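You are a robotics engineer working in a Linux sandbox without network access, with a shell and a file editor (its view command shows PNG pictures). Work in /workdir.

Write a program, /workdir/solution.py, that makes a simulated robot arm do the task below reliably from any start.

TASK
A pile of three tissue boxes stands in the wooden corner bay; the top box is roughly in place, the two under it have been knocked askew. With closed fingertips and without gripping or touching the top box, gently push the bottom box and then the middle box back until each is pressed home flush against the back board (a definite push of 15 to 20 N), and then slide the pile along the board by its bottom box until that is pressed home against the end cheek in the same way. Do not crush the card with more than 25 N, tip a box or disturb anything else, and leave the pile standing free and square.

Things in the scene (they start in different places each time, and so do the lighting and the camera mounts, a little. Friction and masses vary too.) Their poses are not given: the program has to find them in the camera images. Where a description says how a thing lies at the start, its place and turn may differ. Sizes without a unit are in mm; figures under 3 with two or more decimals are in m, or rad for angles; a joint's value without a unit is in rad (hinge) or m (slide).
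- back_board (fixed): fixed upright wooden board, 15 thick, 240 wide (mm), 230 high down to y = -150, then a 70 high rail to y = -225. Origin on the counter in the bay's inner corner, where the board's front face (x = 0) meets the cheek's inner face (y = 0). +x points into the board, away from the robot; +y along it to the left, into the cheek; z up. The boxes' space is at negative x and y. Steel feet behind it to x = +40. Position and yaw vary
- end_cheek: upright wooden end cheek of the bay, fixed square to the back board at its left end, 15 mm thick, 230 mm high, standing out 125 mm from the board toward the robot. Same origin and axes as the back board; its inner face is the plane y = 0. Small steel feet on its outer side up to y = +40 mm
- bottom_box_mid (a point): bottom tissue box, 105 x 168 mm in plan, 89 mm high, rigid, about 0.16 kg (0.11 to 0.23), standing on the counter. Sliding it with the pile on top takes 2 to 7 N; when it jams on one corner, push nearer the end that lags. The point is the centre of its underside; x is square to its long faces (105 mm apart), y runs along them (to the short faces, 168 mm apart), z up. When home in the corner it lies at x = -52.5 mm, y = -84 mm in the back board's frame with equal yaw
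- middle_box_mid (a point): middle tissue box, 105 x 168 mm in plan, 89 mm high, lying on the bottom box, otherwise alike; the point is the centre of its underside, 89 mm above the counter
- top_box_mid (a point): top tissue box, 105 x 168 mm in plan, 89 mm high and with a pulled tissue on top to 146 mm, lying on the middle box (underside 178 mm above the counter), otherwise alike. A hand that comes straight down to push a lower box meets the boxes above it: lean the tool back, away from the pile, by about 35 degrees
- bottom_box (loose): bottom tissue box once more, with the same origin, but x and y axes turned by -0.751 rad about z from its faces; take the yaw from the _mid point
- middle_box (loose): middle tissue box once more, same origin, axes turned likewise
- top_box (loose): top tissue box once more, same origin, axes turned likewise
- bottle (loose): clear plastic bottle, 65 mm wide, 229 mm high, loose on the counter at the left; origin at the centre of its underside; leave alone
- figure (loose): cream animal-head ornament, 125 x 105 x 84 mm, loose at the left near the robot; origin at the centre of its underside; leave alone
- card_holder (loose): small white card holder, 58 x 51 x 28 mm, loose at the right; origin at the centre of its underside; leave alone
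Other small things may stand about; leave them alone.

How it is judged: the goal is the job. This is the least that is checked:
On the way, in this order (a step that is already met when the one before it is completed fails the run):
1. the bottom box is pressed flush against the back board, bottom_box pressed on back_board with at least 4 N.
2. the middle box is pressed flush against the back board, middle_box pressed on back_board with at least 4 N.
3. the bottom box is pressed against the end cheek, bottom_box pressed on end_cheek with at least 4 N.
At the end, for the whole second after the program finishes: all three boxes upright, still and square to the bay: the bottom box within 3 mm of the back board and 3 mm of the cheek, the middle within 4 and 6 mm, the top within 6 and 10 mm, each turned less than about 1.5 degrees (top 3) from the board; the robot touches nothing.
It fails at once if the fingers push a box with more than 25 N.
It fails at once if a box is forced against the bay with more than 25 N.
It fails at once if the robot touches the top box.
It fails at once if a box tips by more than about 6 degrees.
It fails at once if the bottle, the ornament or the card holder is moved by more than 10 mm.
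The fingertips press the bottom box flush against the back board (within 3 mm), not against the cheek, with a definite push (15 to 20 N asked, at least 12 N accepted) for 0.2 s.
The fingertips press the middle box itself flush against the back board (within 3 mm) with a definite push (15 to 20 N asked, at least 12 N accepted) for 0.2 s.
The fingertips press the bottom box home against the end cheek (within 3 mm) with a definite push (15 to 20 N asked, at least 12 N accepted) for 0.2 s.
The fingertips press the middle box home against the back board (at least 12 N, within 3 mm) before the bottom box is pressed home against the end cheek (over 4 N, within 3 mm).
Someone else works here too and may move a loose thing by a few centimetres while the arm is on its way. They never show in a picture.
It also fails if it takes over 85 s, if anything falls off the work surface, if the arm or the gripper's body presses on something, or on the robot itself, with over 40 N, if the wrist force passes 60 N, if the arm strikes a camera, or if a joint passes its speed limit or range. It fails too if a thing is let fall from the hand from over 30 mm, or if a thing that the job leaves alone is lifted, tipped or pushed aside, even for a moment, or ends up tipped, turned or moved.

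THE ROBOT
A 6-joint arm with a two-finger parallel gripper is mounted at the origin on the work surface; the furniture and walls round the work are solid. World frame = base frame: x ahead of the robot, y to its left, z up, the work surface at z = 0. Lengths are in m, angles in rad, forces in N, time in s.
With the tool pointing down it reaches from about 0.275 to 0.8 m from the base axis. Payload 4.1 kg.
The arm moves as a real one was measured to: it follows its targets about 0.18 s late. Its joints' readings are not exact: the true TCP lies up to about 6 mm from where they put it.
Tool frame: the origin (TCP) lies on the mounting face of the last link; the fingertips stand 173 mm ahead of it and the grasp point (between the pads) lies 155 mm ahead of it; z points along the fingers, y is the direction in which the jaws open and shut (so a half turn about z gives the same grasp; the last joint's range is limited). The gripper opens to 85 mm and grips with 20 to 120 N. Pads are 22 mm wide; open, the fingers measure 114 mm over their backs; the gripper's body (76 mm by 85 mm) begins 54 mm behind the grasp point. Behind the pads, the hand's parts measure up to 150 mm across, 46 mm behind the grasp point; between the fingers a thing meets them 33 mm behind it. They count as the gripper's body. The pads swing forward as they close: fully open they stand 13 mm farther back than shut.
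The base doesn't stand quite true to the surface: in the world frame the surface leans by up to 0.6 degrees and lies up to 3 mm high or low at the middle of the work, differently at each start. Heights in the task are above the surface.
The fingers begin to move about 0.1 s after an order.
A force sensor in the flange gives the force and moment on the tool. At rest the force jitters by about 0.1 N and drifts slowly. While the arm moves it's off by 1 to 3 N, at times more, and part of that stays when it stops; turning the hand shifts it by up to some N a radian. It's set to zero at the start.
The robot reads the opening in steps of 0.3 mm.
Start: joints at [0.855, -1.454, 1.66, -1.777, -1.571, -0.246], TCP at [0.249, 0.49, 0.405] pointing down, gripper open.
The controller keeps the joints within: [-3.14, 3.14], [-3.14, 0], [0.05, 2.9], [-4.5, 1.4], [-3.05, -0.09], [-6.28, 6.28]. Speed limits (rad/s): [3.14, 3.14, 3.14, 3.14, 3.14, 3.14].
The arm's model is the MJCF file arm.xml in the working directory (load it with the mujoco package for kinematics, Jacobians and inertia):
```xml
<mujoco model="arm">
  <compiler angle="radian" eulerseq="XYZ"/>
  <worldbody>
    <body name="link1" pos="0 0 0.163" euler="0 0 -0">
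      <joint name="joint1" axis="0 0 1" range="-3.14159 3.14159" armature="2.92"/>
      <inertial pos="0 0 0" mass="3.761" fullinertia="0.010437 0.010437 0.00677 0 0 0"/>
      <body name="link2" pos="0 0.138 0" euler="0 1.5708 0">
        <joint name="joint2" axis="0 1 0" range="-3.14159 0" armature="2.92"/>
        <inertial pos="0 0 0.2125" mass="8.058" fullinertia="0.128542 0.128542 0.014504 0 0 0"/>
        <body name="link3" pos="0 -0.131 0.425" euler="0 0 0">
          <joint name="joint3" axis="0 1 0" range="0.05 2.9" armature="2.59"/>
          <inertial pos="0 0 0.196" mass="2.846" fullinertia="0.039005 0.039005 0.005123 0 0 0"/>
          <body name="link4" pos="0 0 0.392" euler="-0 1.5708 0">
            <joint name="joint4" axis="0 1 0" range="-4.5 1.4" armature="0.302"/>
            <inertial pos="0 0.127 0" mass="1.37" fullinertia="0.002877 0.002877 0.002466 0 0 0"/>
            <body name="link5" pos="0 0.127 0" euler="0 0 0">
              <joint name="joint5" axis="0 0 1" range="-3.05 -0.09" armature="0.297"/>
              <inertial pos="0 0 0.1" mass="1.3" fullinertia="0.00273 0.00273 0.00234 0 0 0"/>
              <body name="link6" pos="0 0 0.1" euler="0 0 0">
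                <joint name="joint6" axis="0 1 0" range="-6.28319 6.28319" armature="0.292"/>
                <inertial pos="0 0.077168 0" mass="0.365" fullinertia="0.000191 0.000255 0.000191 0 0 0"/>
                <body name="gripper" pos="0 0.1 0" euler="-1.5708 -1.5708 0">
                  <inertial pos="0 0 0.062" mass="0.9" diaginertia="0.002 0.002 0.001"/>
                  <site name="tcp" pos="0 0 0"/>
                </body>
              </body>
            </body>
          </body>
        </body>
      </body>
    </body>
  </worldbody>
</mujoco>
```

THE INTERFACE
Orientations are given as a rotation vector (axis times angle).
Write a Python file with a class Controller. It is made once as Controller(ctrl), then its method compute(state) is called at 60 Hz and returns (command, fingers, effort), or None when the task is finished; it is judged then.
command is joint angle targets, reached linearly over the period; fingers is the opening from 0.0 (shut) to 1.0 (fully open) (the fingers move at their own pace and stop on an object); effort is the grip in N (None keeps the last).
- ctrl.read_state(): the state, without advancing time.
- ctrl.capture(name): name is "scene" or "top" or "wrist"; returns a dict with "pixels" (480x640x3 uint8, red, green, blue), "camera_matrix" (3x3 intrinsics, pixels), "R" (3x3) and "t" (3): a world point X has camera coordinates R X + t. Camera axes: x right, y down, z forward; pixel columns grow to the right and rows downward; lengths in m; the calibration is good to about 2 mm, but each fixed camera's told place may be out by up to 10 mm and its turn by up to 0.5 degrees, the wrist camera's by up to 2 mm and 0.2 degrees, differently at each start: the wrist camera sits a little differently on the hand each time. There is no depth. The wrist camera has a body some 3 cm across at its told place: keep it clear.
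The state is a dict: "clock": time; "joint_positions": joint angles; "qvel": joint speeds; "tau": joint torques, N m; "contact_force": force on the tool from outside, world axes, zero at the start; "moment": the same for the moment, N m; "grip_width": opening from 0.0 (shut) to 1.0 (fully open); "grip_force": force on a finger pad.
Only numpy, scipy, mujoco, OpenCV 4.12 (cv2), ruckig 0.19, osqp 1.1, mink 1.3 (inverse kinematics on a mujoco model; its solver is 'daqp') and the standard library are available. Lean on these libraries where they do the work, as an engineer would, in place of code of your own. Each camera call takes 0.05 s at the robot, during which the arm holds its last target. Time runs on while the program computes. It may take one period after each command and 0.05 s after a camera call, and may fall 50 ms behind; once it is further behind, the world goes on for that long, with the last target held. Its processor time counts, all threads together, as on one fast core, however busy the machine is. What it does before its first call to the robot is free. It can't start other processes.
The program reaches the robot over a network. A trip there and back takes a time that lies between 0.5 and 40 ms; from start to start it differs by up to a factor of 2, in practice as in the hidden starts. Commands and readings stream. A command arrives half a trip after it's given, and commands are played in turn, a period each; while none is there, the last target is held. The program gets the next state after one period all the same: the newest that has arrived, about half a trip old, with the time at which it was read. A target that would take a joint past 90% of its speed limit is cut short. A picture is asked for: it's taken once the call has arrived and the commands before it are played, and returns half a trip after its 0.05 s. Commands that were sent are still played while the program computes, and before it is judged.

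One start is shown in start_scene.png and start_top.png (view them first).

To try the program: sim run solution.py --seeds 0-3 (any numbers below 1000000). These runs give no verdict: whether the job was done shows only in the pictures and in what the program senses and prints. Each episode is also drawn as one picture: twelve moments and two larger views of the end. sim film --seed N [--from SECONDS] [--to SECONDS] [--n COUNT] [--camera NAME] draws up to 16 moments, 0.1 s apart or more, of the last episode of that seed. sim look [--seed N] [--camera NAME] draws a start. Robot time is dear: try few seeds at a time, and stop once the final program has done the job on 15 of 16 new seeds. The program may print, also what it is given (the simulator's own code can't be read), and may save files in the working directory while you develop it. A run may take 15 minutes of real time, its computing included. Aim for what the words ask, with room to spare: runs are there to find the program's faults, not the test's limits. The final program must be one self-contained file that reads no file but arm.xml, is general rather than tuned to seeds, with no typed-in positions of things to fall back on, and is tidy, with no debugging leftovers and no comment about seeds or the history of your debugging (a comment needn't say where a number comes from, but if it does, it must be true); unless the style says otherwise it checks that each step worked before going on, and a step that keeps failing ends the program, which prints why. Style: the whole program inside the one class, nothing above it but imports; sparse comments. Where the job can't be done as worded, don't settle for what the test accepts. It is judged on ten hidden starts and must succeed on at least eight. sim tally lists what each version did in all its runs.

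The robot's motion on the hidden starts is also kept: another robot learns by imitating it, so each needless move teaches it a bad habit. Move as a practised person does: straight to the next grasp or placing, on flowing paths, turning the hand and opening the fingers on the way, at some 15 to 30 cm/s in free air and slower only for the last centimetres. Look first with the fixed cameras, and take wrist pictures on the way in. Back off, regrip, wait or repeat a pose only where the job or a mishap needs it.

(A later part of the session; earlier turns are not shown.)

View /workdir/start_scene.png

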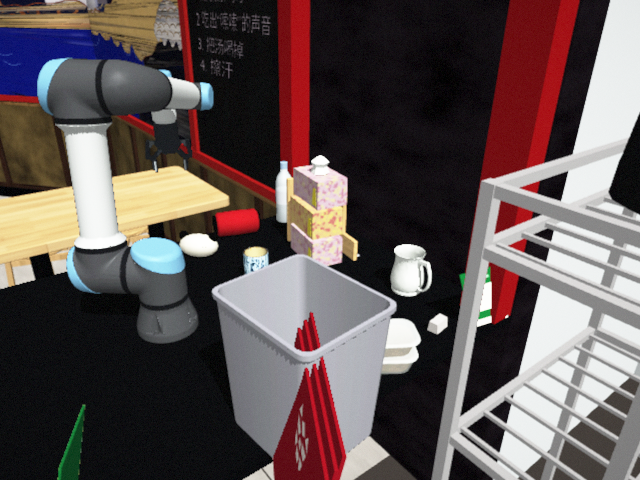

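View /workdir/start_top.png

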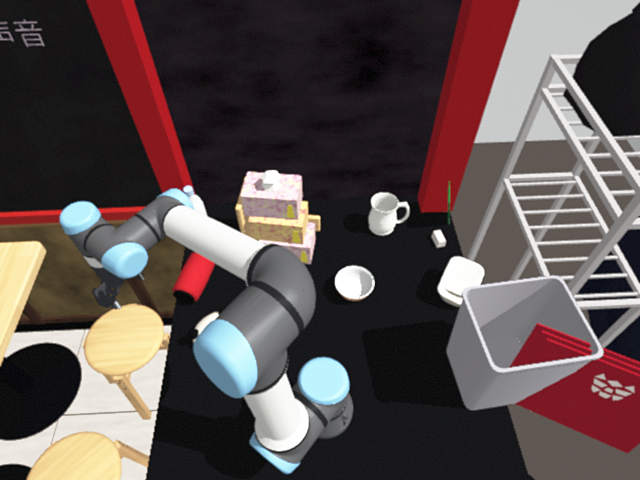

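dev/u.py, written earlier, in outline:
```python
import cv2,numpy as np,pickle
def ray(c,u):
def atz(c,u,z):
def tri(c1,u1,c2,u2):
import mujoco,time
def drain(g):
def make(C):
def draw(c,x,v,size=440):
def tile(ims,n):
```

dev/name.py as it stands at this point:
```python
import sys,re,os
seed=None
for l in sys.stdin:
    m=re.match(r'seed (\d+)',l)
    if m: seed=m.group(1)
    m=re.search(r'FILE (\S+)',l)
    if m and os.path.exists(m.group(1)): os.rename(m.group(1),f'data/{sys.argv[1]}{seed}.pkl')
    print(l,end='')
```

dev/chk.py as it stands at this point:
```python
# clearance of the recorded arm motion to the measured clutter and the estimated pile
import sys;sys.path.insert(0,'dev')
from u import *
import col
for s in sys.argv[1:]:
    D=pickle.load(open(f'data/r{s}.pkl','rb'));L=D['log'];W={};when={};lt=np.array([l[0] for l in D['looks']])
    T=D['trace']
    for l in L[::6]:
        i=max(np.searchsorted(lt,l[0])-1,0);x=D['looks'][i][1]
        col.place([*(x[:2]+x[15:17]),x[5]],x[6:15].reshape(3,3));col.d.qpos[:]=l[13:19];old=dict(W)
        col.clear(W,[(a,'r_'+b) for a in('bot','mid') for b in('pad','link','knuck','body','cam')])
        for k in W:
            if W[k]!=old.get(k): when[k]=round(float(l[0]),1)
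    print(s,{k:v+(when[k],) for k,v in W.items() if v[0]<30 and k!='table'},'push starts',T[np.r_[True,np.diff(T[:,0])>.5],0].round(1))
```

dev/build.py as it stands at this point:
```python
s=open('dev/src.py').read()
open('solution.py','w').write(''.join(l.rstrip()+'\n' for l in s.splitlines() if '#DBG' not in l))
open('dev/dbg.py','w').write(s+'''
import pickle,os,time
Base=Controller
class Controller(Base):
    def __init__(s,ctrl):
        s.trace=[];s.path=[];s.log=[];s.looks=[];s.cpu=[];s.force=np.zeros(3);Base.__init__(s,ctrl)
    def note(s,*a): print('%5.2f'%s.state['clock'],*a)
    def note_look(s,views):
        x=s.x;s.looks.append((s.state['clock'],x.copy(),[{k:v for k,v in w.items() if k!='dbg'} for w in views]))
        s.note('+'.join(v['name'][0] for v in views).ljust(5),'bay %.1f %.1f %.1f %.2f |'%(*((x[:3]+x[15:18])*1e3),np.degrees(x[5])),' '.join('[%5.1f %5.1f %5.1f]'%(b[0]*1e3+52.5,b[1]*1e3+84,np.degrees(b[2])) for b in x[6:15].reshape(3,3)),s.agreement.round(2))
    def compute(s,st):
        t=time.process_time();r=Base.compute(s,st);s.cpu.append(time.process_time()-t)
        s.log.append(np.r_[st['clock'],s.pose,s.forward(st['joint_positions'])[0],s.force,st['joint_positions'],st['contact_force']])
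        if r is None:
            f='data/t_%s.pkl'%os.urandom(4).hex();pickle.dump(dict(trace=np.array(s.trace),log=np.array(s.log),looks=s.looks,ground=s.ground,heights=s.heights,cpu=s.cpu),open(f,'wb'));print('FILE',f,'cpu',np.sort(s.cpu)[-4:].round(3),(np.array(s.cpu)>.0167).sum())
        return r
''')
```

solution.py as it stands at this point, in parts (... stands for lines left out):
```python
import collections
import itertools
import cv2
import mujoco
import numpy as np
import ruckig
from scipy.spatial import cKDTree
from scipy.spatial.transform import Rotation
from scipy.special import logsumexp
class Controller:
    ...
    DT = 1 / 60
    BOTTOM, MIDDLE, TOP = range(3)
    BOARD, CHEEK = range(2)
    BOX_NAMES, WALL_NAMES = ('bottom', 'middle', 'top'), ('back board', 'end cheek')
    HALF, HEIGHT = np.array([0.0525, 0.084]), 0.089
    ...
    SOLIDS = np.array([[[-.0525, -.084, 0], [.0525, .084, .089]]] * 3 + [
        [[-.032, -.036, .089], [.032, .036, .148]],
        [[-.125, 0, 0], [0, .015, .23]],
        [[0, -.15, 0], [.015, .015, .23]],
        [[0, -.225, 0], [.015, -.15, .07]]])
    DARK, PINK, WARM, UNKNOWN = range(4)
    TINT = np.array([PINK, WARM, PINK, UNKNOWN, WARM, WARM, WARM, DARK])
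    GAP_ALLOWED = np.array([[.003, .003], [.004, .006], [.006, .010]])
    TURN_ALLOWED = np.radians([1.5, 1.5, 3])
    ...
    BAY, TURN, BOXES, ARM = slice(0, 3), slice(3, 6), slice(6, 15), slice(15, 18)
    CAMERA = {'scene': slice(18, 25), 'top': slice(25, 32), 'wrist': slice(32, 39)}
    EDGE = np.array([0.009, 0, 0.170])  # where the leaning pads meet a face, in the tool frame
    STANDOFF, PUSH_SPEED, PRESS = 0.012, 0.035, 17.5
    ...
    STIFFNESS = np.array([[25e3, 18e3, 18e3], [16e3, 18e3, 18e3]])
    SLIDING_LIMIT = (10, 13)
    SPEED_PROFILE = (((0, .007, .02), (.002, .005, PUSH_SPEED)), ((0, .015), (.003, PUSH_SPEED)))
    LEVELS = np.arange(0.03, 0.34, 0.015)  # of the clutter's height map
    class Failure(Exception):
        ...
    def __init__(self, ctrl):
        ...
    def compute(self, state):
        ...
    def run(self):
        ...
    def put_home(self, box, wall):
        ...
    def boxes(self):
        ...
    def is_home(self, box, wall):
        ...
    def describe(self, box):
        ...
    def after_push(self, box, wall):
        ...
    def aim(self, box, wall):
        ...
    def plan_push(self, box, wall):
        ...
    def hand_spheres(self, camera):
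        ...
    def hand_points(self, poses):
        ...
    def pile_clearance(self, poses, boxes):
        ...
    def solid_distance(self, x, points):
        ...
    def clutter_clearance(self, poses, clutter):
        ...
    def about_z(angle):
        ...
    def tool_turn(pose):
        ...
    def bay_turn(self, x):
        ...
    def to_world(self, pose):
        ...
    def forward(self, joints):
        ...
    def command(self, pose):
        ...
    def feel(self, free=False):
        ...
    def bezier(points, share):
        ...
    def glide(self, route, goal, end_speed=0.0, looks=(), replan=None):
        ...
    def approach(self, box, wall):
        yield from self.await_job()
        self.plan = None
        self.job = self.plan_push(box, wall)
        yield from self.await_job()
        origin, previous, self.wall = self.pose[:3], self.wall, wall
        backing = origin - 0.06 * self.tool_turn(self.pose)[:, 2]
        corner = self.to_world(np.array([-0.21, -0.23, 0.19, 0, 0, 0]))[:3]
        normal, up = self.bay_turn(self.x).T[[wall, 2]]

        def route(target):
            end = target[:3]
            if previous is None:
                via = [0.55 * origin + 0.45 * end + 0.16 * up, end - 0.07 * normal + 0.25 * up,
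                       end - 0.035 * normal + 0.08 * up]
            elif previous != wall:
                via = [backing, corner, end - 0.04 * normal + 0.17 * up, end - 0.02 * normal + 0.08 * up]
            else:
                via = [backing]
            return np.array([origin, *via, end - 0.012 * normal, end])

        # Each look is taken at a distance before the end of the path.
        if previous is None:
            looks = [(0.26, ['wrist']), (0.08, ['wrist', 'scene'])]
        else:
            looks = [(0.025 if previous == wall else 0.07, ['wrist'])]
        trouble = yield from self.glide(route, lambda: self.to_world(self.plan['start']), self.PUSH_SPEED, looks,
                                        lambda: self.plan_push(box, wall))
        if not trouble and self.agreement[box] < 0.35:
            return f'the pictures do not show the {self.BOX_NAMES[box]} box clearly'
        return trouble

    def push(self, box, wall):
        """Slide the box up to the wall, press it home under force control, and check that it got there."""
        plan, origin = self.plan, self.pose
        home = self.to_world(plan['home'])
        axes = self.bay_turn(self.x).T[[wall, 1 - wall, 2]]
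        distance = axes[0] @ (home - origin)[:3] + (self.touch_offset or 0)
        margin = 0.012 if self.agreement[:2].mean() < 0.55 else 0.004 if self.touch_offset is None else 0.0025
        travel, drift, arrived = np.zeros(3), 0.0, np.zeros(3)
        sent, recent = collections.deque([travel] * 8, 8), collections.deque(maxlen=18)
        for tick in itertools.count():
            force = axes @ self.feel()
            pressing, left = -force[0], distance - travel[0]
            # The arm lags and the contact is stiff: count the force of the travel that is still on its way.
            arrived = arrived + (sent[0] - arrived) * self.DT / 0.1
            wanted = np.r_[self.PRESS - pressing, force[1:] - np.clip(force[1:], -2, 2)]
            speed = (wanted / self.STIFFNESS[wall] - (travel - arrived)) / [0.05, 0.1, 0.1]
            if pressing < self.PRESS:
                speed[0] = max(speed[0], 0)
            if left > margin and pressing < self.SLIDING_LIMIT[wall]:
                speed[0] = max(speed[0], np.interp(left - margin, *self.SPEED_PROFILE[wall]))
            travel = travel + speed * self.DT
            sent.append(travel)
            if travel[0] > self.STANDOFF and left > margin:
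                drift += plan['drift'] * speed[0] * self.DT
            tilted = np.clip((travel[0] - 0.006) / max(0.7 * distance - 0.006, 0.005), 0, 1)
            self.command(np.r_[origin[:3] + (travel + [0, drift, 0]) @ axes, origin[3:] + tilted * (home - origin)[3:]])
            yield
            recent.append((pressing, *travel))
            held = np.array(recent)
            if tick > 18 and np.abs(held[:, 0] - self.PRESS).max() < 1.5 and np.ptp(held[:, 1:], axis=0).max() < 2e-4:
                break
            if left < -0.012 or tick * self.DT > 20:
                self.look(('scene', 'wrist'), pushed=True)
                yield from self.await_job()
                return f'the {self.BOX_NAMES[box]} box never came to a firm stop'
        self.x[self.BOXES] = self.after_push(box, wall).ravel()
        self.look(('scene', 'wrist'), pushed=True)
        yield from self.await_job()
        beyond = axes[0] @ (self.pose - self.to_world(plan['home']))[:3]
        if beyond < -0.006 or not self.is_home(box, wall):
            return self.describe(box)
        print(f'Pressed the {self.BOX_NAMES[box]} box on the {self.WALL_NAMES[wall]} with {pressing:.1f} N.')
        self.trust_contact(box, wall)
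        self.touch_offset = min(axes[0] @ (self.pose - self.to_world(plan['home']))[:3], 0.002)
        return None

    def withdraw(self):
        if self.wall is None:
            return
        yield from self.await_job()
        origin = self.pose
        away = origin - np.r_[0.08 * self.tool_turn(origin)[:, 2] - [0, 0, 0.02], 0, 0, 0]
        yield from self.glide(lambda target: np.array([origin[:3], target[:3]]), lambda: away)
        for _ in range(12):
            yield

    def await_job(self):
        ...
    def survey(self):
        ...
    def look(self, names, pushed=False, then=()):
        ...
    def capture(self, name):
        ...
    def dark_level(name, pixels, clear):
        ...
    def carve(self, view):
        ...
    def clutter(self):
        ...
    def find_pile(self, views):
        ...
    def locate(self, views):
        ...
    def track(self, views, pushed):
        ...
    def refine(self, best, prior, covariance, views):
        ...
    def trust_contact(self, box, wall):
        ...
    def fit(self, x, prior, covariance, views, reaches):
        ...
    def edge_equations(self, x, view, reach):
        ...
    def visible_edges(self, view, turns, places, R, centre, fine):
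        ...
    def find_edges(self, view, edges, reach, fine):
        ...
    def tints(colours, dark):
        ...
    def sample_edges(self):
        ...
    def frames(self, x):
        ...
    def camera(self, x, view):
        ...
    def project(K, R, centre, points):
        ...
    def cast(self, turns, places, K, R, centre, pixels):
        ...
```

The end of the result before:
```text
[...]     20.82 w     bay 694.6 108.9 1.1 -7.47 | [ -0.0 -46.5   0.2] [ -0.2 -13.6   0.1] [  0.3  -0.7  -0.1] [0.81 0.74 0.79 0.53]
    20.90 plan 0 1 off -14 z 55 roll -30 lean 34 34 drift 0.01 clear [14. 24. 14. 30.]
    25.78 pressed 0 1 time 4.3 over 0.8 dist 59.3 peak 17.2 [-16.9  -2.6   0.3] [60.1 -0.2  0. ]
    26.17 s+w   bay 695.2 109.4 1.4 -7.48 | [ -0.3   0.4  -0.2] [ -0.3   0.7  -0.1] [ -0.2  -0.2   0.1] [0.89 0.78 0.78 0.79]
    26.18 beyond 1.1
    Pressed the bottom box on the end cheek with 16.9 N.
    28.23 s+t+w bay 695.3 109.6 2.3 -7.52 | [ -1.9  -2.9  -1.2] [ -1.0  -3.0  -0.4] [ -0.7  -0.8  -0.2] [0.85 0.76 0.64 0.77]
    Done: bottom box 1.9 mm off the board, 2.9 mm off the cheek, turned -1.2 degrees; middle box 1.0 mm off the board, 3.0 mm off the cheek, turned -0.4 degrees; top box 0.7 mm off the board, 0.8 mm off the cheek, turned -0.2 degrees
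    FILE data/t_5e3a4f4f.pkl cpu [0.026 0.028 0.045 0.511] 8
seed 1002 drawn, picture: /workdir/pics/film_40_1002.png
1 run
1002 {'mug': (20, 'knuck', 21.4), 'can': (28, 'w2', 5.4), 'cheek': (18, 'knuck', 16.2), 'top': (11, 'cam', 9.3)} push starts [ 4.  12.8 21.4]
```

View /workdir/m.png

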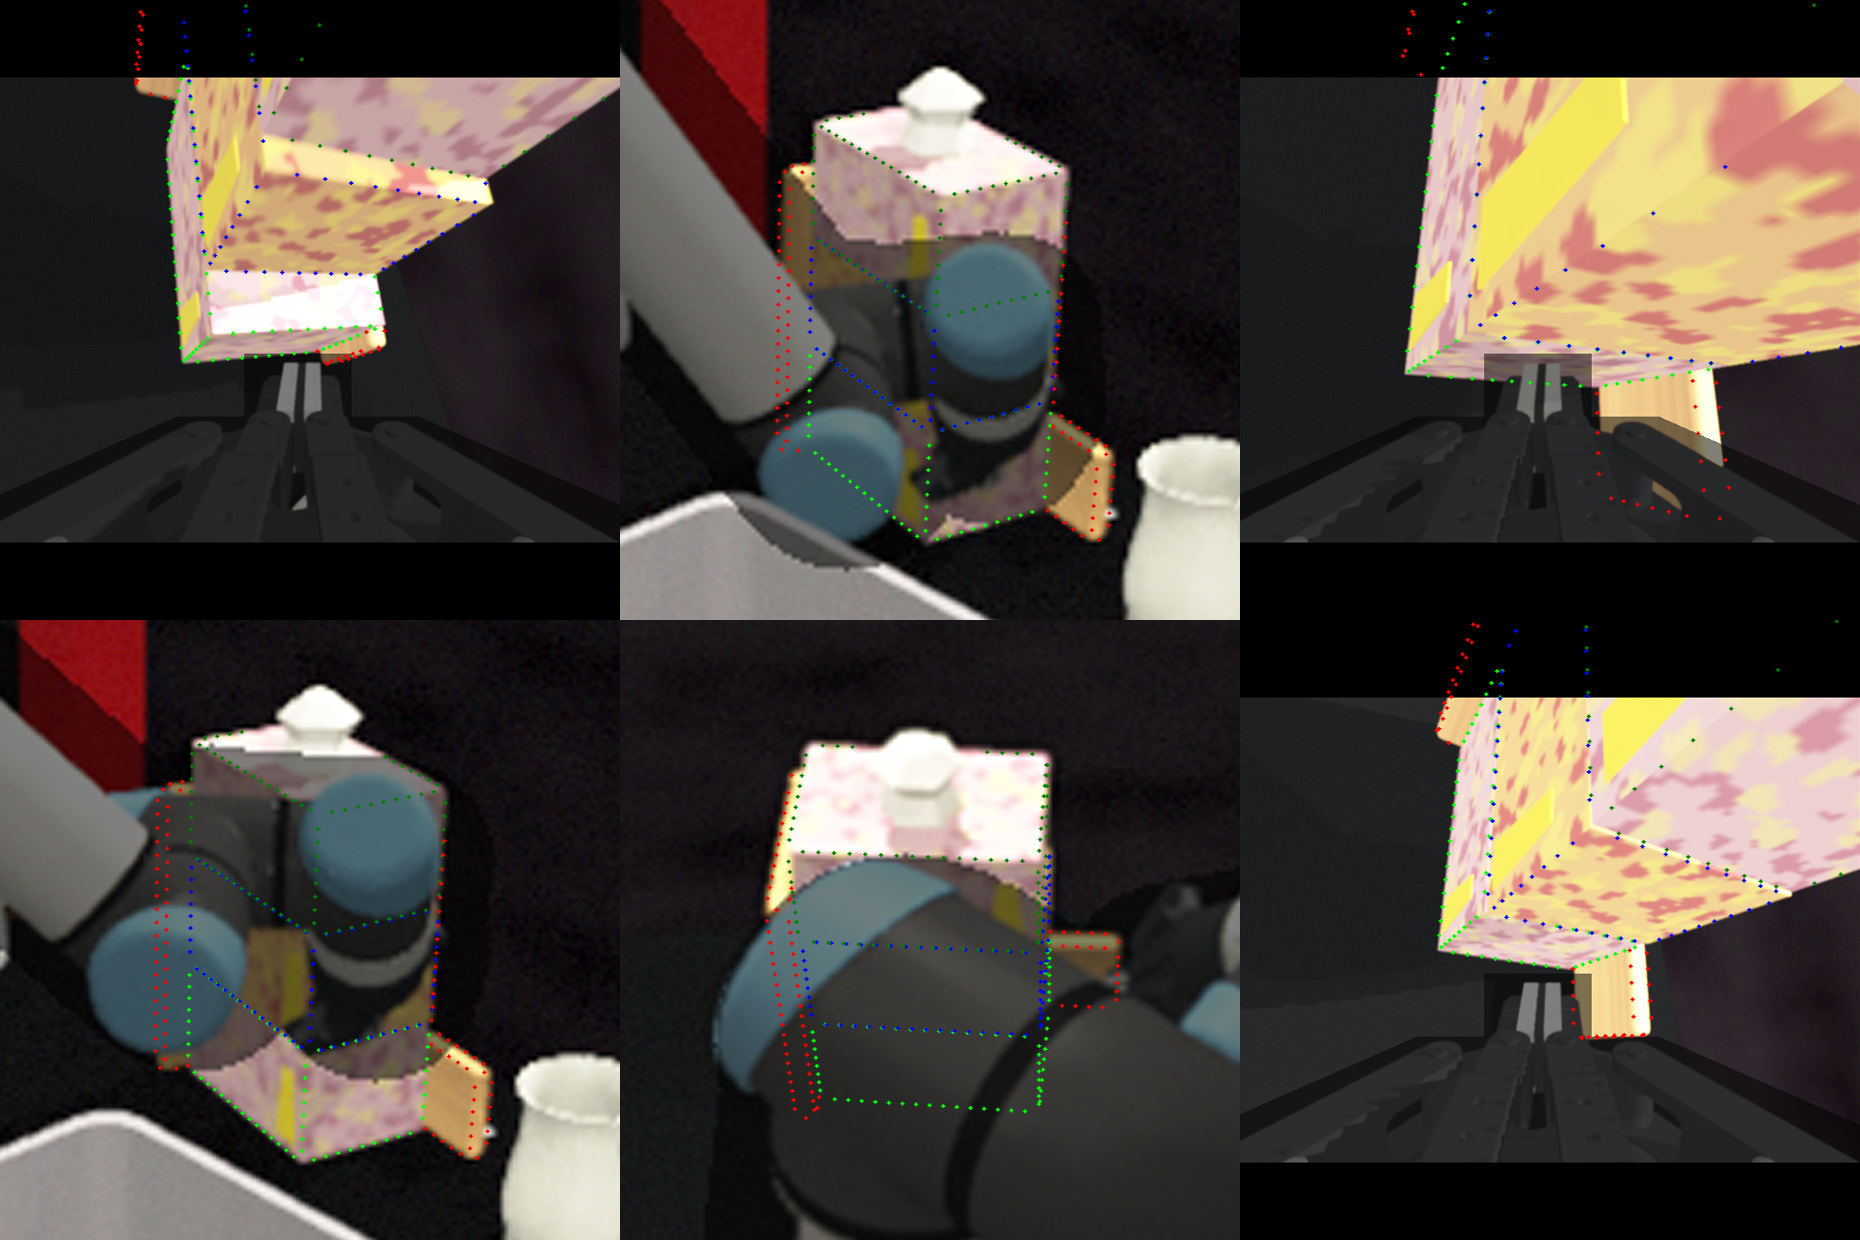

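```bash
cd /workdir; cat > dev/rel.py <<'E'
import sys;sys.path.insert(0,'dev')
from u import *
np.set_printoptions(precision=1)
for s in sys.argv[1:]:
  D=pickle.load(open(f'data/r{s}.pkl','rb'));L=D['log'];T=D['trace'];yaw=D['looks'][-1][1][5];R=cv2.Rodrigues(np.array([0,0,yaw]))[0]
  for e in T[np.r_[np.diff(T[:,0])>.5,True]]:
    i=np.searchsorted(L[:,0],e[0]);F=L[i:i+80,19:22]@R;F=F-F[0]+(e[8:11] if e[2]==0 else e[[9,8,10]])
    print(s,int(e[1]),int(e[2]),'min',F.min(0),'max',F.max(0),'| z:',F[14:62:3,2])
E
python dev/rel.py 1002 10 11
python - <<'E'
s=open('dev/src.py').read()
s=s.replace("        travel, drift, arrived = np.zeros(3), 0.0, np.zeros(3)\n","        travel = arrived = unloaded = np.zeros(3)\n        drift = 0.0\n")
s=s.replace("""            wanted = np.r_[self.PRESS - pressing""","""            if pressing < self.PRESS / 2:
                unloaded = arrived
            wanted = np.r_[self.PRESS - pressing""")
s=s.replace("""        self.look(('scene', 'wrist'), pushed=True)
        yield from self.await_job()
        beyond = axes[0] @ (self.pose - self.to_world(plan['home']))[:3]
""","""        self.look(('scene', 'wrist'), pushed=True)
        # Let go the way the force built up: loaded pads that slid off would drag the box with them.
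        pressed, relief = self.pose, 2 * (unloaded - travel) @ axes
        relief *= min(1, 0.004 / np.linalg.norm(relief))
        for share in np.linspace(0, 1, 20)[1:]:
            self.command(pressed + np.r_[share * relief, 0, 0, 0])
            yield
        yield from self.await_job()
        beyond = axes[0] @ (pressed - self.to_world(plan['home']))[:3]
""")
s=s.replace("min(axes[0] @ (self.pose - self.to_world(plan['home']))[:3], 0.002)","min(axes[0] @ (pressed - self.to_world(plan['home']))[:3], 0.002)")
s=s.replace("""        origin, previous, self.wall = self.pose[:3], self.wall, wall
        backing = origin - 0.06 * self.tool_turn(self.pose)[:, 2]
""","""        origin, previous = self.pose[:3], self.wall
        backing = [] if previous is None else self.way_out(0.06)
        self.wall = wall
""")
s=s.replace("via = [backing, corner,","via = [*backing, corner,").replace("via = [backing]","via = backing")
s=s.replace("""        origin = self.pose
        away = origin - np.r_[0.08 * self.tool_turn(origin)[:, 2] - [0, 0, 0.02], 0, 0, 0]
        yield from self.glide(lambda target: np.array([origin[:3], target[:3]]), lambda: away)
""","""        route = np.array([self.pose[:3], *self.way_out(0.09)])
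        away = np.r_[route[-1], self.pose[3:]]
        yield from self.glide(lambda target: route, lambda: away)
""")
s=s.replace("""    def withdraw(self):
""","""    def way_out(self, length):
        \"\"\"Control points that leave the face squarely and then follow the hand's own axis back.\"\"\"
        off_face = self.pose[:3] - 0.01 * self.bay_turn(self.x)[:, self.wall]
        return [off_face, self.pose[:3] - length * self.tool_turn(self.pose)[:, 2]]

    def withdraw(self):
""")
open('dev/src.py','w').write(s)
E
python dev/build.py; python dev/sweep.py; sim run dev/dbg.py --seeds 1002 | python dev/name.py r | tail -12;  python dev/rel.py 1002
```

```text
1002 0 0 min [-17.2  -3.1  -4.5] max [0.9 0.3 3.4] | z: [ 3.   2.9  3.2  2.9  2.7  0.6 -4.2 -2.9 -0.6 -0.6 -0.9 -1.5 -1.   0.3  0.2 -0.5]
1002 1 0 min [-16.9  -0.3  -3.4] max [1.7 2.1 3.8] | z: [ 3.3  3.1  3.6  3.4  3.5  3.  -0.1 -3.1 -2.3  0.1 -0.9 -0.3  1.   0.9  0.9  0.7]
1002 0 1 min [ -2.6 -17.5  -6. ] max [3.4 1.1 0.6] | z: [ 0.6  0.4  0.5 -0.3 -2.  -5.2 -6.  -5.9 -5.2 -2.3 -1.8 -1.  -1.  -0.7 -0.4 -0.4]
10 0 0 min [-17.   -1.   -4.8] max [0.8 1.3 3.4] | z: [ 3.2  3.2  3.   3.1  2.8  0.1 -4.3 -2.9 -1.1 -1.4 -0.3 -1.  -1.5 -1.3 -0.8 -0.4]
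10 1 0 min [-17.2  -2.2  -3.7] max [1.3 1.9 4.2] | z: [ 3.6  4.   3.6  3.6  3.7  1.4 -3.3 -3.2  0.5  0.5 -0.1 -0.3 -1.2 -1.  -0.8 -0.5]
10 0 1 min [ -2.5 -17.4  -6.4] max [1.9 1.3 0.7] | z: [ 0.2  0.5  0.1 -0.8 -3.4 -6.4 -5.9 -5.2 -2.  -1.7 -1.8 -1.2 -1.5 -0.7 -1.1 -1. ]
11 0 0 min [-16.7  -2.6  -4.5] max [1.2 1.5 3.3] | z: [ 2.6  3.3  3.1  2.6  2.8  1.4 -2.5 -4.  -0.3  0.  -0.3 -0.4 -0.2 -0.8  0.3 -0.3]
11 1 0 min [-17.3  -2.1  -4.1] max [1.3 1.1 4.3] | z: [ 3.6  3.7  3.4  3.5  3.3  2.6 -1.6 -3.   0.8  0.3  0.2  0.4  0.8 -0.2 -0.4  0.6]
11 0 1 min [ -3.  -17.3  -6.4] max [0.7 1.6 2. ] | z: [ 1.9  1.6  1.6  1.2 -0.7 -5.  -6.4 -5.6 -1.9 -0.7 -0.6 -0.7 -1.2 -0.7 -1.7 -0.8]
56 bay 0.687 0.093 3 push 01 off -28 z 55 roll -45 lean 22 38 qd 1.31 {'mug': ((-4, 'body'), -1)}
79 bay 0.703 0.103 2 push 01 off -28 z 55 roll -30 lean 22 30 qd 1.37 {'mug': ((-19, 'body'), -17)}
126 bay 0.626 0.260 -14 push 01 off -14 z 55 roll 0 lean 38 38 qd 2.00 {}
164 bay 0.631 0.154 -8 push 00 off 35 z 50 roll 0 lean 34 38 qd 1.30 {'can': ((7, 'body'), 9)}
165 bay 0.664 0.194 -1 push 00 off -18 z 50 roll 0 lean 34 41 qd 1.21 {'mid': ((7, 'link'), 7)}
176 bay 0.702 0.117 2 push 01 off -28 z 55 roll -38 lean 22 30 qd 1.33 {'mug': ((4, 'body'), 12)}
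    18.57 plan 0 1 off -14 z 55 roll -30 lean 34 34 drift 0.01 clear [14. 25. 14. 30.]
    20.88 w     bay 694.7 108.8 1.4 -7.46 | [ -0.0 -46.5   0.1] [ -0.0 -13.4   0.1] [  0.3  -0.3  -0.1] [0.81 0.76 0.8  0.53]
    20.97 plan 0 1 off -14 z 55 roll -30 lean 34 34 drift 0.01 clear [14. 24. 14. 30.]
    25.82 pressed 0 1 time 4.3 over 0.9 dist 59.3 peak 17.0 [-16.8  -2.4   0.2] [60.2 -0.2  0. ]
    26.20 s+w   bay 695.1 109.3 1.4 -7.47 | [ -0.3   0.5  -0.2] [ -0.0   0.8  -0.1] [  0.1  -0.1   0.0] [0.88 0.77 0.8  0.78]
    26.32 beyond 1.1
    Pressed the bottom box on the end cheek with 16.8 N.
    28.32 s+t+w bay 695.1 108.9 2.3 -7.53 | [ -0.3   0.0  -0.1] [  0.1   0.6  -0.1] [  0.4   0.8   0.1] [0.91 0.81 0.61 0.77]
    Done: bottom box 0.3 mm off the board, 0.0 mm off the cheek, turned -0.1 degrees; middle box 0.0 mm off the board, 0.0 mm off the cheek, turned -0.1 degrees; top box 0.0 mm off the board, 0.0 mm off the cheek, turned 0.1 degrees
    FILE data/t_660e5dec.pkl cpu [0.03  0.03  0.041 0.485] 8
seed 1002 drawn, picture: /workdir/pics/film_41_1002.png
1 run
1002 0 0 min [-17.   -3.3  -1.1] max [ 0.8 -0.3  3.4] | z: [ 2.6  2.6  2.7  2.3  2.3  2.2  1.1 -0.2 -0.3 -0.3 -0.4 -1.1 -1.   0.1 -0.  -0.9]
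1002 1 0 min [-16.6  -0.2  -0.2] max [1.4 1.8 4.1] | z: [ 3.5  3.3  3.8  3.7  3.9  2.4  0.6  0.9  0.8  0.4 -0.2  0.1  1.   0.7  0.7  0.5]
1002 0 1 min [ -2.4 -17.   -1.5] max [1.4 1.2 0.5] | z: [-0.1 -0.3 -0.3 -0.2 -0.4 -0.7 -0.8 -0.3 -0.3 -0.5 -0.7 -0.5 -0.3 -0.3 -0.6 -0.5]
```

```bash
cd /workdir; sim run solution.py --seeds 2000-2007 > o1.txt; sed -E 's/Pressed the (\w+) box on the \w+ (\w+) with/\1-\2/; s/ mm off the (board|cheek)//g; s/ degrees//g; s/peaks \(.*\)://' o1.txt | grep -v -e printed -e drawn | tr -s ' \n' ' ' | sed 's/seed /\nseed /g'
```

```text

seed 2000: ran (28.51 s) {'wrist_N': 17.32, 'joint_speed': 0.58} bottom-board 16.2 N. middle-board 16.6 N. bottom-cheek 16.7 N. Done: bottom box 0.2, 0.3, turned 0.1; middle box 0.2, 0.0, turned 0.1; top box 0.0, 0.0, turned 0.3 
seed 2001: ran (29.22 s, 0.05 s of it while the program computed) {'wrist_N': 17.04, 'joint_speed': 0.53} bottom-board 16.1 N. middle-board 16.5 N. bottom-cheek 16.7 N. Done: bottom box 0.2, 0.3, turned 0.1; middle box 0.0, 0.0, turned -0.2; top box 1.0, 0.0, turned 0.2 
seed 2002: ran (28.24 s) {'wrist_N': 17.2, 'joint_speed': 0.57} bottom-board 16.3 N. middle-board 16.6 N. bottom-cheek 16.8 N. Done: bottom box 0.3, 0.2, turned 0.2; middle box 0.1, 0.0, turned -0.1; top box 0.2, 0.0, turned 0.2 
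seed 2003: ran (29.05 s, 0.1 s of it while the program computed) {'wrist_N': 17.36, 'joint_speed': 0.54} bottom-board 16.8 N. middle-board 16.7 N. bottom-cheek 16.6 N. Done: bottom box 0.0, 0.3, turned 0.1; middle box 0.0, 0.0, turned 0.0; top box 0.1, 0.0, turned 0.1 
seed 2004: ran (28.97 s) {'wrist_N': 17.34, 'joint_speed': 0.53} bottom-board 16.8 N. middle-board 16.8 N. bottom-cheek 16.6 N. Done: bottom box 0.3, 0.1, turned 0.1; middle box 0.2, 0.0, turned -0.1; top box 0.2, 0.0, turned 0.1 
seed 2005: ran (28.37 s) {'wrist_N': 17.27, 'joint_speed': 0.49} bottom-board 16.5 N. middle-board 16.4 N. bottom-cheek 16.6 N. Done: bottom box 0.1, 0.2, turned 0.1; middle box 0.1, 0.2, turned -0.1; top box 1.7, 0.3, turned 0.3 
seed 2006: ran (28.12 s) {'wrist_N': 17.36, 'joint_speed': 0.54} bottom-board 16.6 N. middle-board 16.4 N. bottom-cheek 16.6 N. Done: bottom box 0.5, 0.0, turned 0.0; middle box 0.2, 0.0, turned -0.3; top box 0.0, 0.0, turned 0.3 
seed 2007: ran (28.34 s) {'wrist_N': 17.06, 'joint_speed': 0.55} bottom-board 16.4 N. middle-board 16.3 N. bottom-cheek 17.0 N. Done: bottom box 0.2, 0.2, turned 0.1; middle box 0.2, 0.1, turned -0.0; top box 0.4, 0.1, turned 0.1 8 run
```

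```bash
cd /workdir; sim run solution.py --seeds 2008-2015 > o2.txt; sed -E 's/Pressed the (\w+) box on the \w+ (\w+) with/\1-\2/; s/ mm off the (board|cheek)//g; s/ degrees//g; s/peaks \(.*\)://' o2.txt | grep -v -e printed -e drawn | tr -s ' \n' ' ' | sed 's/seed /\nseed /g'; echo; python - <<'E'
import cv2,numpy as np,re
F=re.findall(r'picture: (\S+)',open('o1.txt').read()+open('o2.txt').read());a=[];b=[]
for f in F:
    im=cv2.imread(f);A=im[0:225,0:300];B=im[450:675,900:1200]
    g=lambda i:np.clip(i.max(2)*1.6,0,255).astype('uint8')
    a.append(cv2.resize(np.dstack([g(A),g(A),g(B)])[70:190,80:240],None,fx=3,fy=3,interpolation=cv2.INTER_CUBIC))
    b.append(cv2.resize(cv2.convertScaleAbs(im[675:,:600],alpha=1.6),(480,360),interpolation=cv2.INTER_AREA))
t=lambda L:np.vstack([np.hstack(L[i:i+4]) for i in range(0,16,4)])
cv2.imwrite('m.png',t(a));cv2.imwrite('m2.png',t(b))
E
sim tally | tail -8; grep -n -i -e dbg -e seed -e "note" solution.py
```

View /workdir/m.png

View /workdir/m2.png

```text

seed 2008: ran (29.86 s, 0.06 s of it while the program computed) {'wrist_N': 16.96, 'joint_speed': 0.56} bottom-board 16.4 N. middle-board 16.9 N. bottom-cheek 16.5 N. Done: bottom box 0.0, 0.2, turned 0.1; middle box 0.0, 0.0, turned -0.1; top box 0.6, 0.0, turned -0.1 
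seed 2009: ran (29.07 s, 0.06 s of it while the program computed) {'wrist_N': 17.09, 'joint_speed': 0.53} bottom-board 16.3 N. middle-board 16.3 N. bottom-cheek 16.8 N. Done: bottom box 0.2, 0.3, turned 0.1; middle box 0.1, 0.1, turned -0.0; top box 0.1, 0.1, turned 0.0 
seed 2010: ran (28.82 s) {'wrist_N': 17.26, 'joint_speed': 0.54} bottom-board 16.0 N. middle-board 16.2 N. bottom-cheek 17.1 N. Done: bottom box 0.4, 0.3, turned 0.2; middle box 0.3, 0.0, turned 0.0; top box 2.0, 0.0, turned 0.3 
seed 2011: ran (28.54 s, 0.05 s of it while the program computed) {'wrist_N': 16.72, 'joint_speed': 0.54} bottom-board 16.8 N. middle-board 16.4 N. bottom-cheek 16.6 N. Done: bottom box 0.1, 0.1, turned 0.1; middle box 0.1, 0.0, turned -0.1; top box 1.2, 0.0, turned 0.3 
seed 2012: ran (29.09 s) {'wrist_N': 17.25, 'joint_speed': 0.55} bottom-board 16.6 N. middle-board 16.4 N. bottom-cheek 17.1 N. Done: bottom box 0.0, 0.1, turned 0.1; middle box 0.0, 0.0, turned -0.1; top box 0.2, 0.0, turned 0.3 
seed 2013: ran (27.97 s) {'wrist_N': 16.94, 'joint_speed': 0.52} bottom-board 16.6 N. middle-board 16.4 N. bottom-cheek 16.9 N. Done: bottom box 0.2, 0.0, turned 0.1; middle box 0.1, 0.0, turned -0.2; top box 1.7, 0.0, turned 0.3 
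seed 2014: ran (27.72 s) {'wrist_N': 17.51, 'joint_speed': 0.54} bottom-board 16.5 N. middle-board 16.4 N. bottom-cheek 16.8 N. Done: bottom box 0.1, 0.0, turned 0.1; middle box 0.4, 0.0, turned 0.0; top box 0.6, 0.0, turned 0.3 
seed 2015: ran (30.54 s) {'wrist_N': 16.74, 'joint_speed': 0.5} bottom-board 16.8 N. middle-board 16.6 N. Not home: the pictures do not show the bottom box clearly bottom-cheek 17.0 N. Done: bottom box 0.4, 0.2, turned 0.1; middle box 0.0, 0.0, turned -0.2; top box 0.2, 0.0, turned 0.2 8 run 
version 5, dev/dbg.py: 4 runs, on seeds 2-5; peak wrist force 30 N, highest fall 0 mm, largest shift of a thing to be left alone 0 mm
version 6, dev/dbg.py: 4 runs, on seeds 4-7; peak wrist force 17 N, highest fall 0 mm, largest shift of a thing to be left alone 0 mm
version 7, dev/dbg.py: 3 runs, on seeds 9-11; peak wrist force 19 N, highest fall 0 mm, largest shift of a thing to be left alone 0 mm
version 8, dev/forced.py: 1 runs, on seeds 0; peak wrist force 17 N, highest fall 0 mm, largest shift of a thing to be left alone 0 mm
version 9, solution.py: 8 runs, on seeds 1000-1007; peak wrist force 18 N, highest fall 0 mm, largest shift of a thing to be left alone 0 mm
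version 10, dev/dbg.py: 1 runs, on seeds 1002; peak wrist force 17 N, highest fall 0 mm, largest shift of a thing to be left alone 0 mm
version 11, dev/dbg.py: 1 runs, on seeds 1002; peak wrist force 17 N, highest fall 0 mm, largest shift of a thing to be left alone 0 mm
version 12, solution.py as it stands: 16 runs, on seeds 2000-2015; peak wrist force 18 N, highest fall 0 mm, largest shift of a thing to be left alone 0 mm
```

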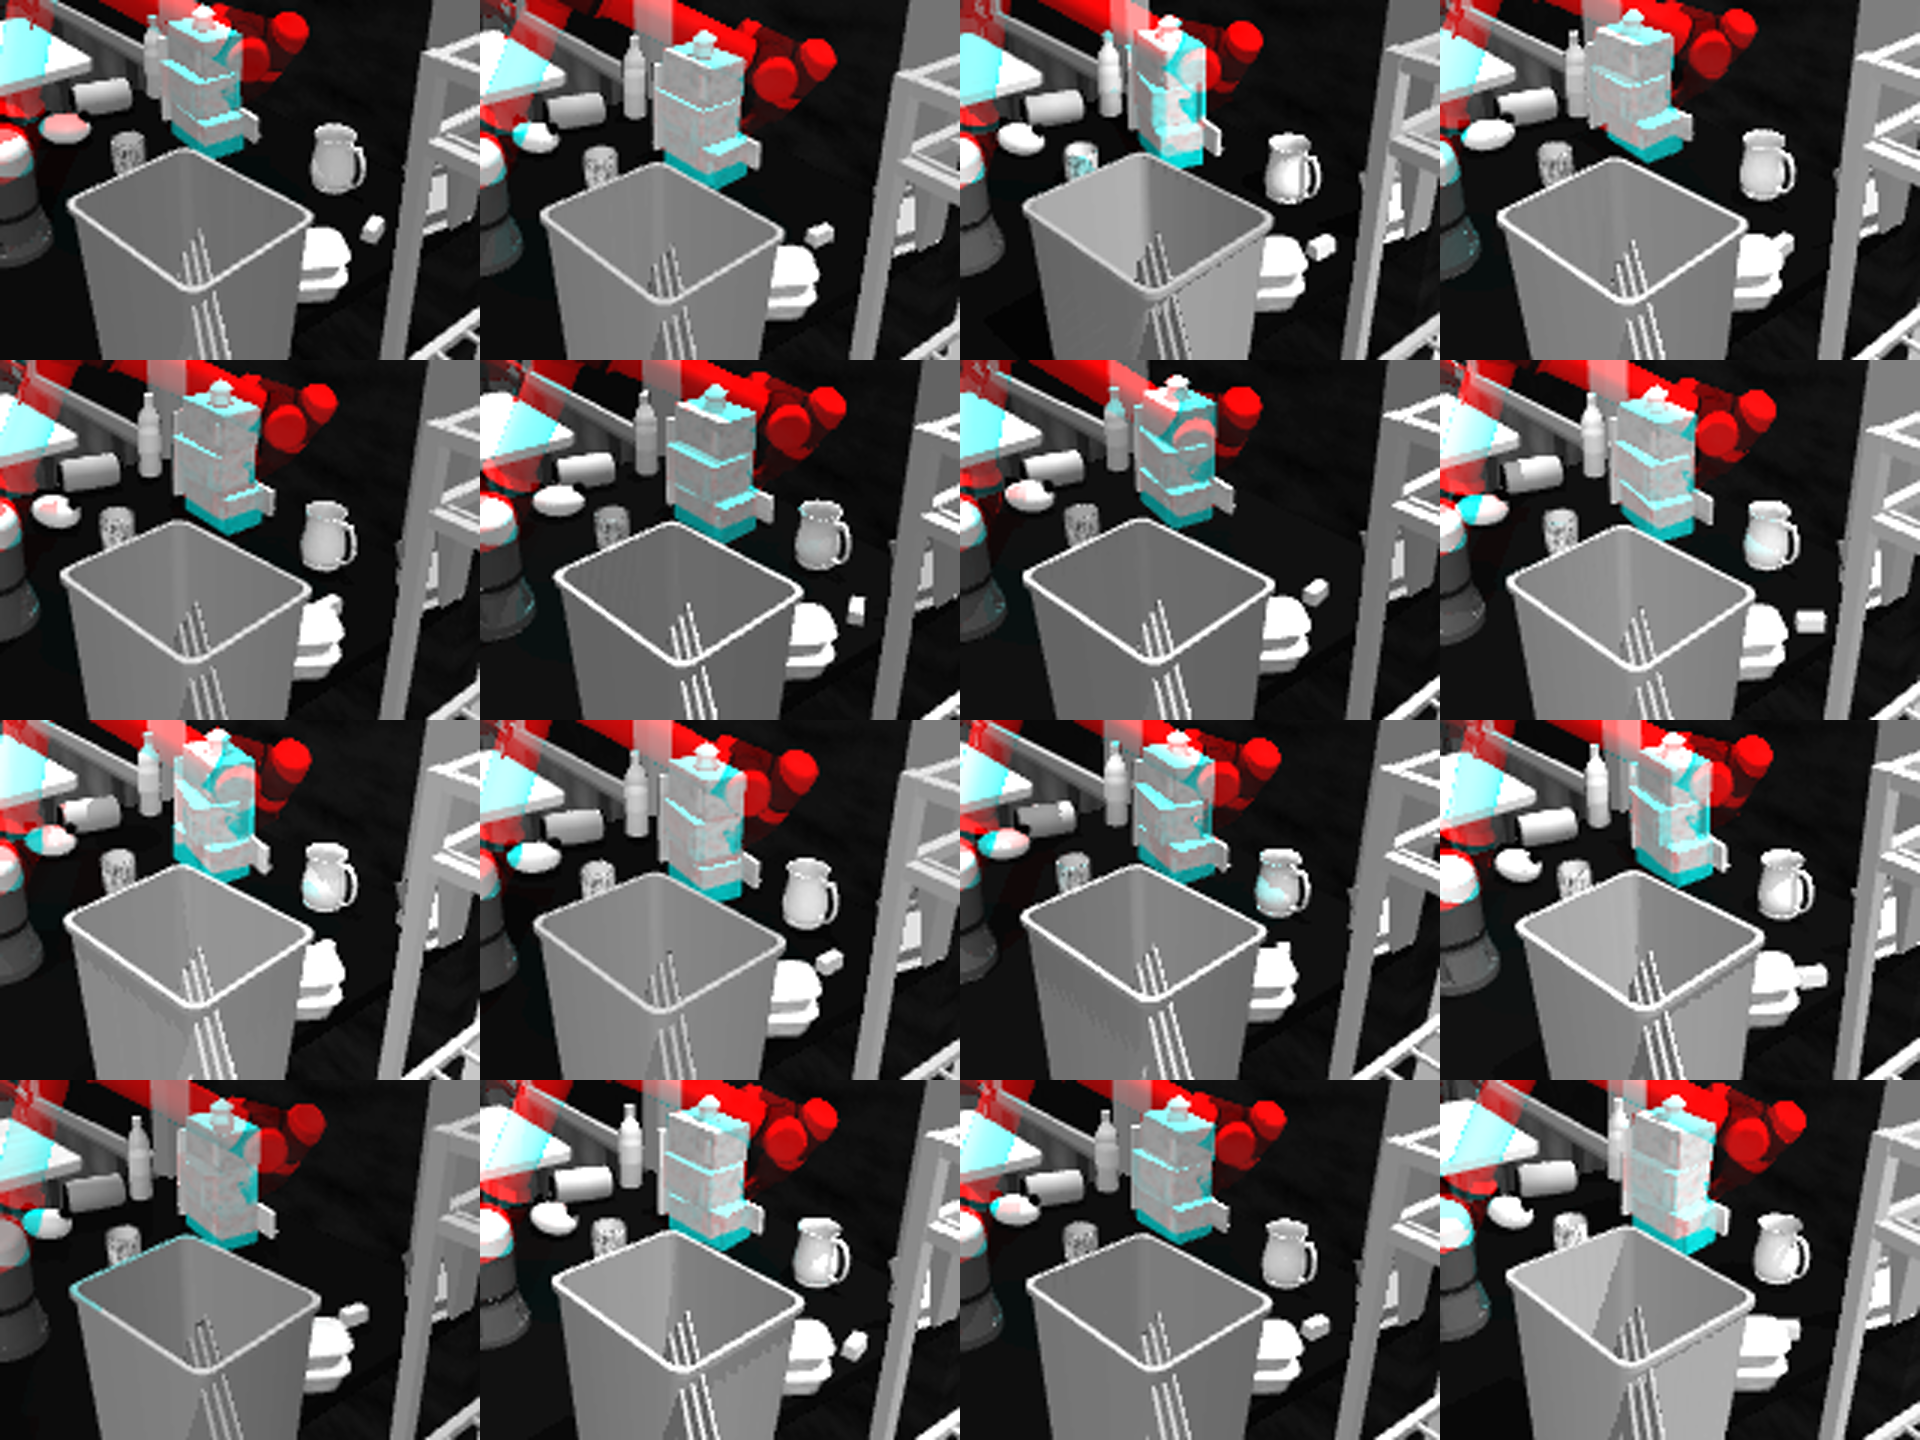

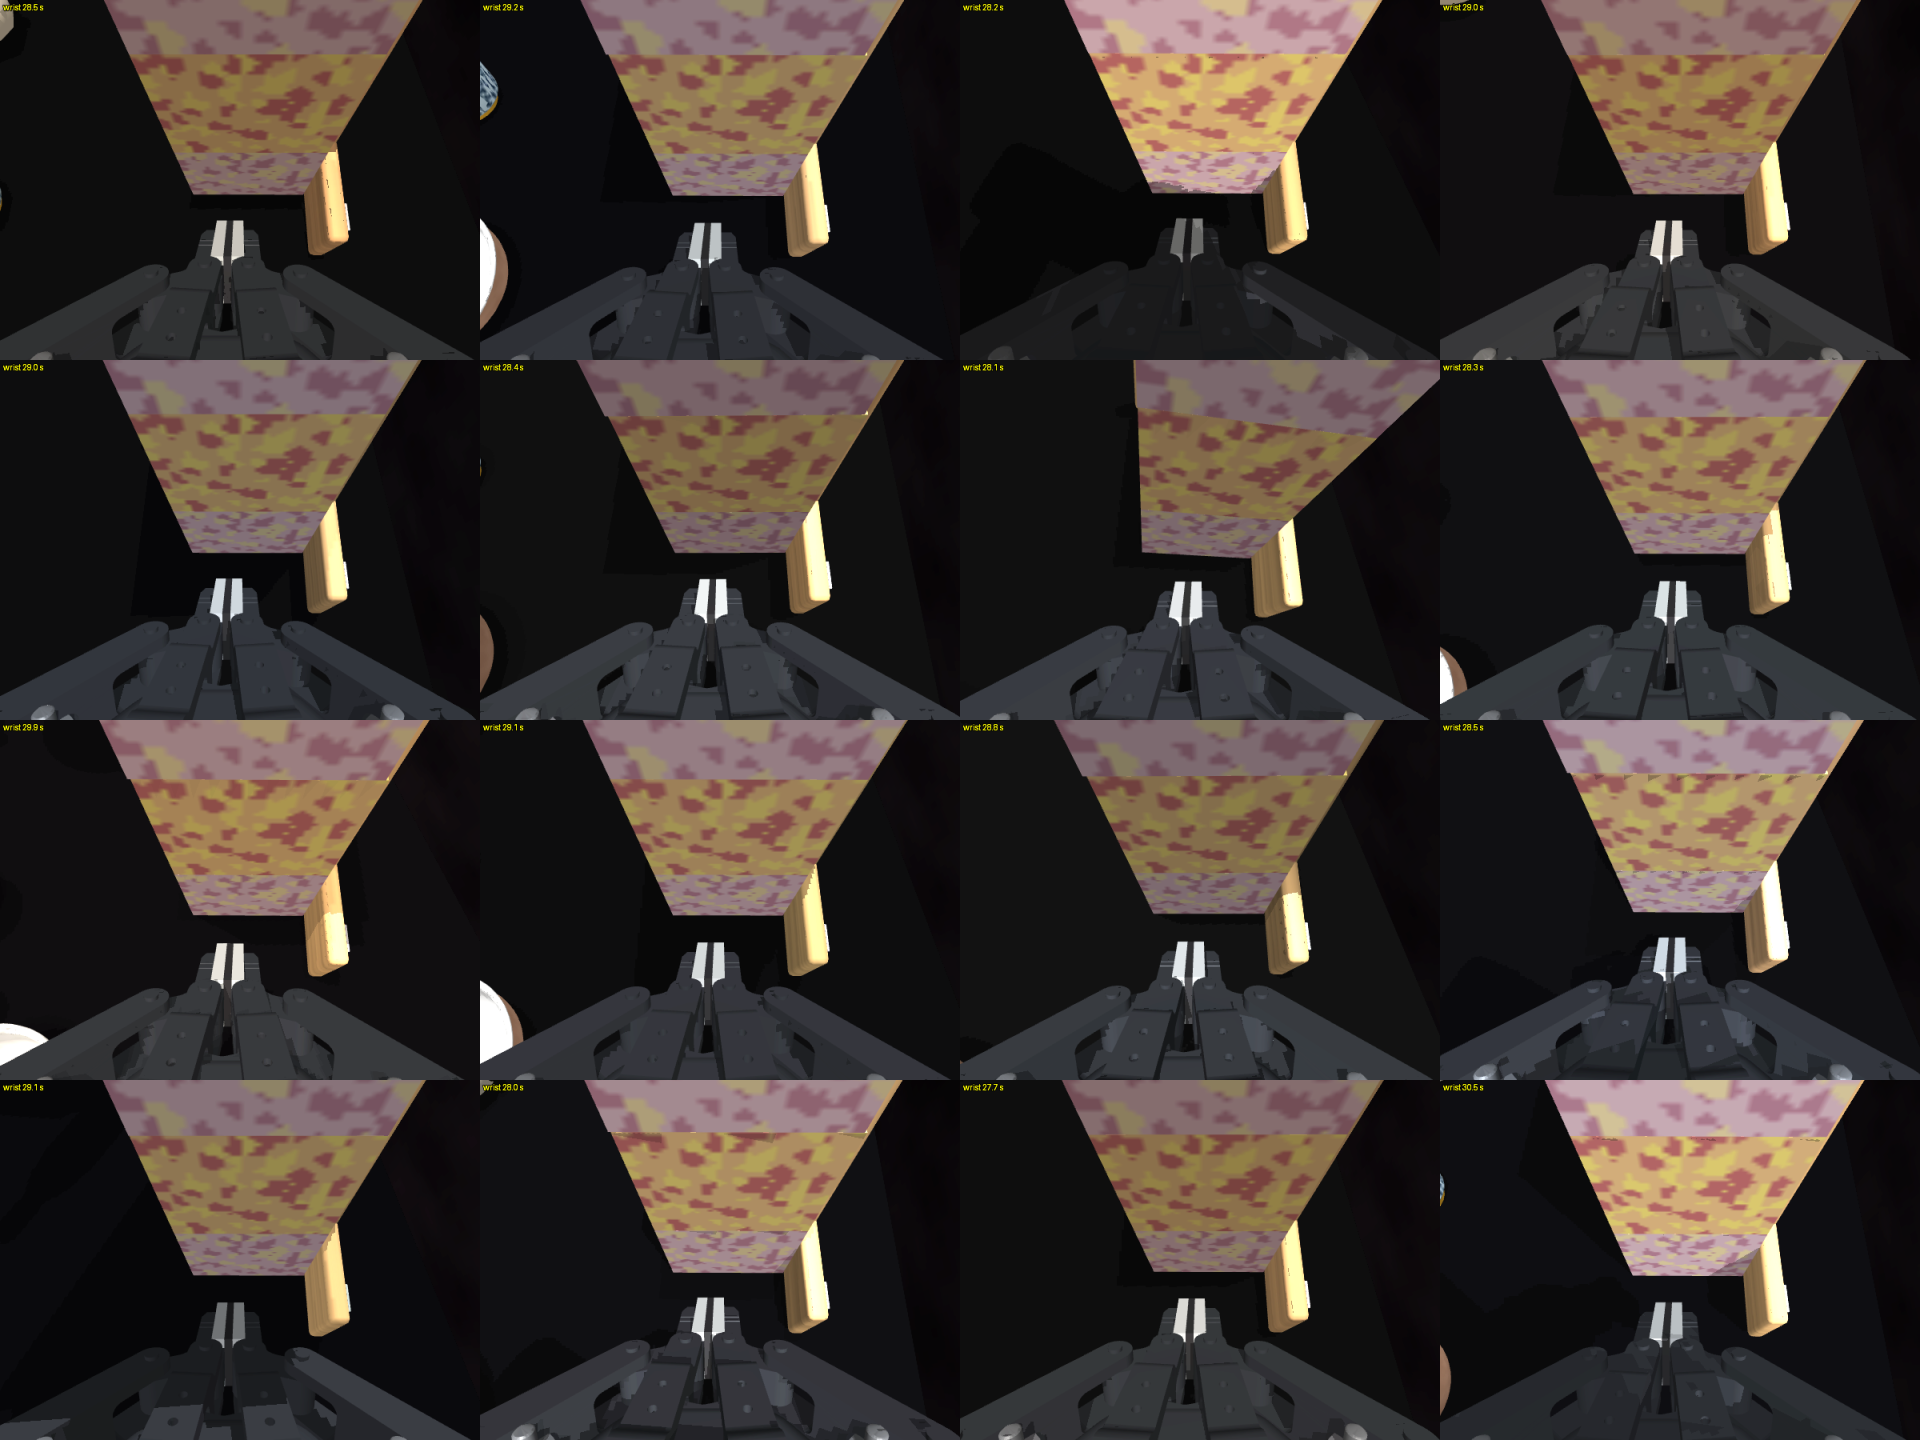

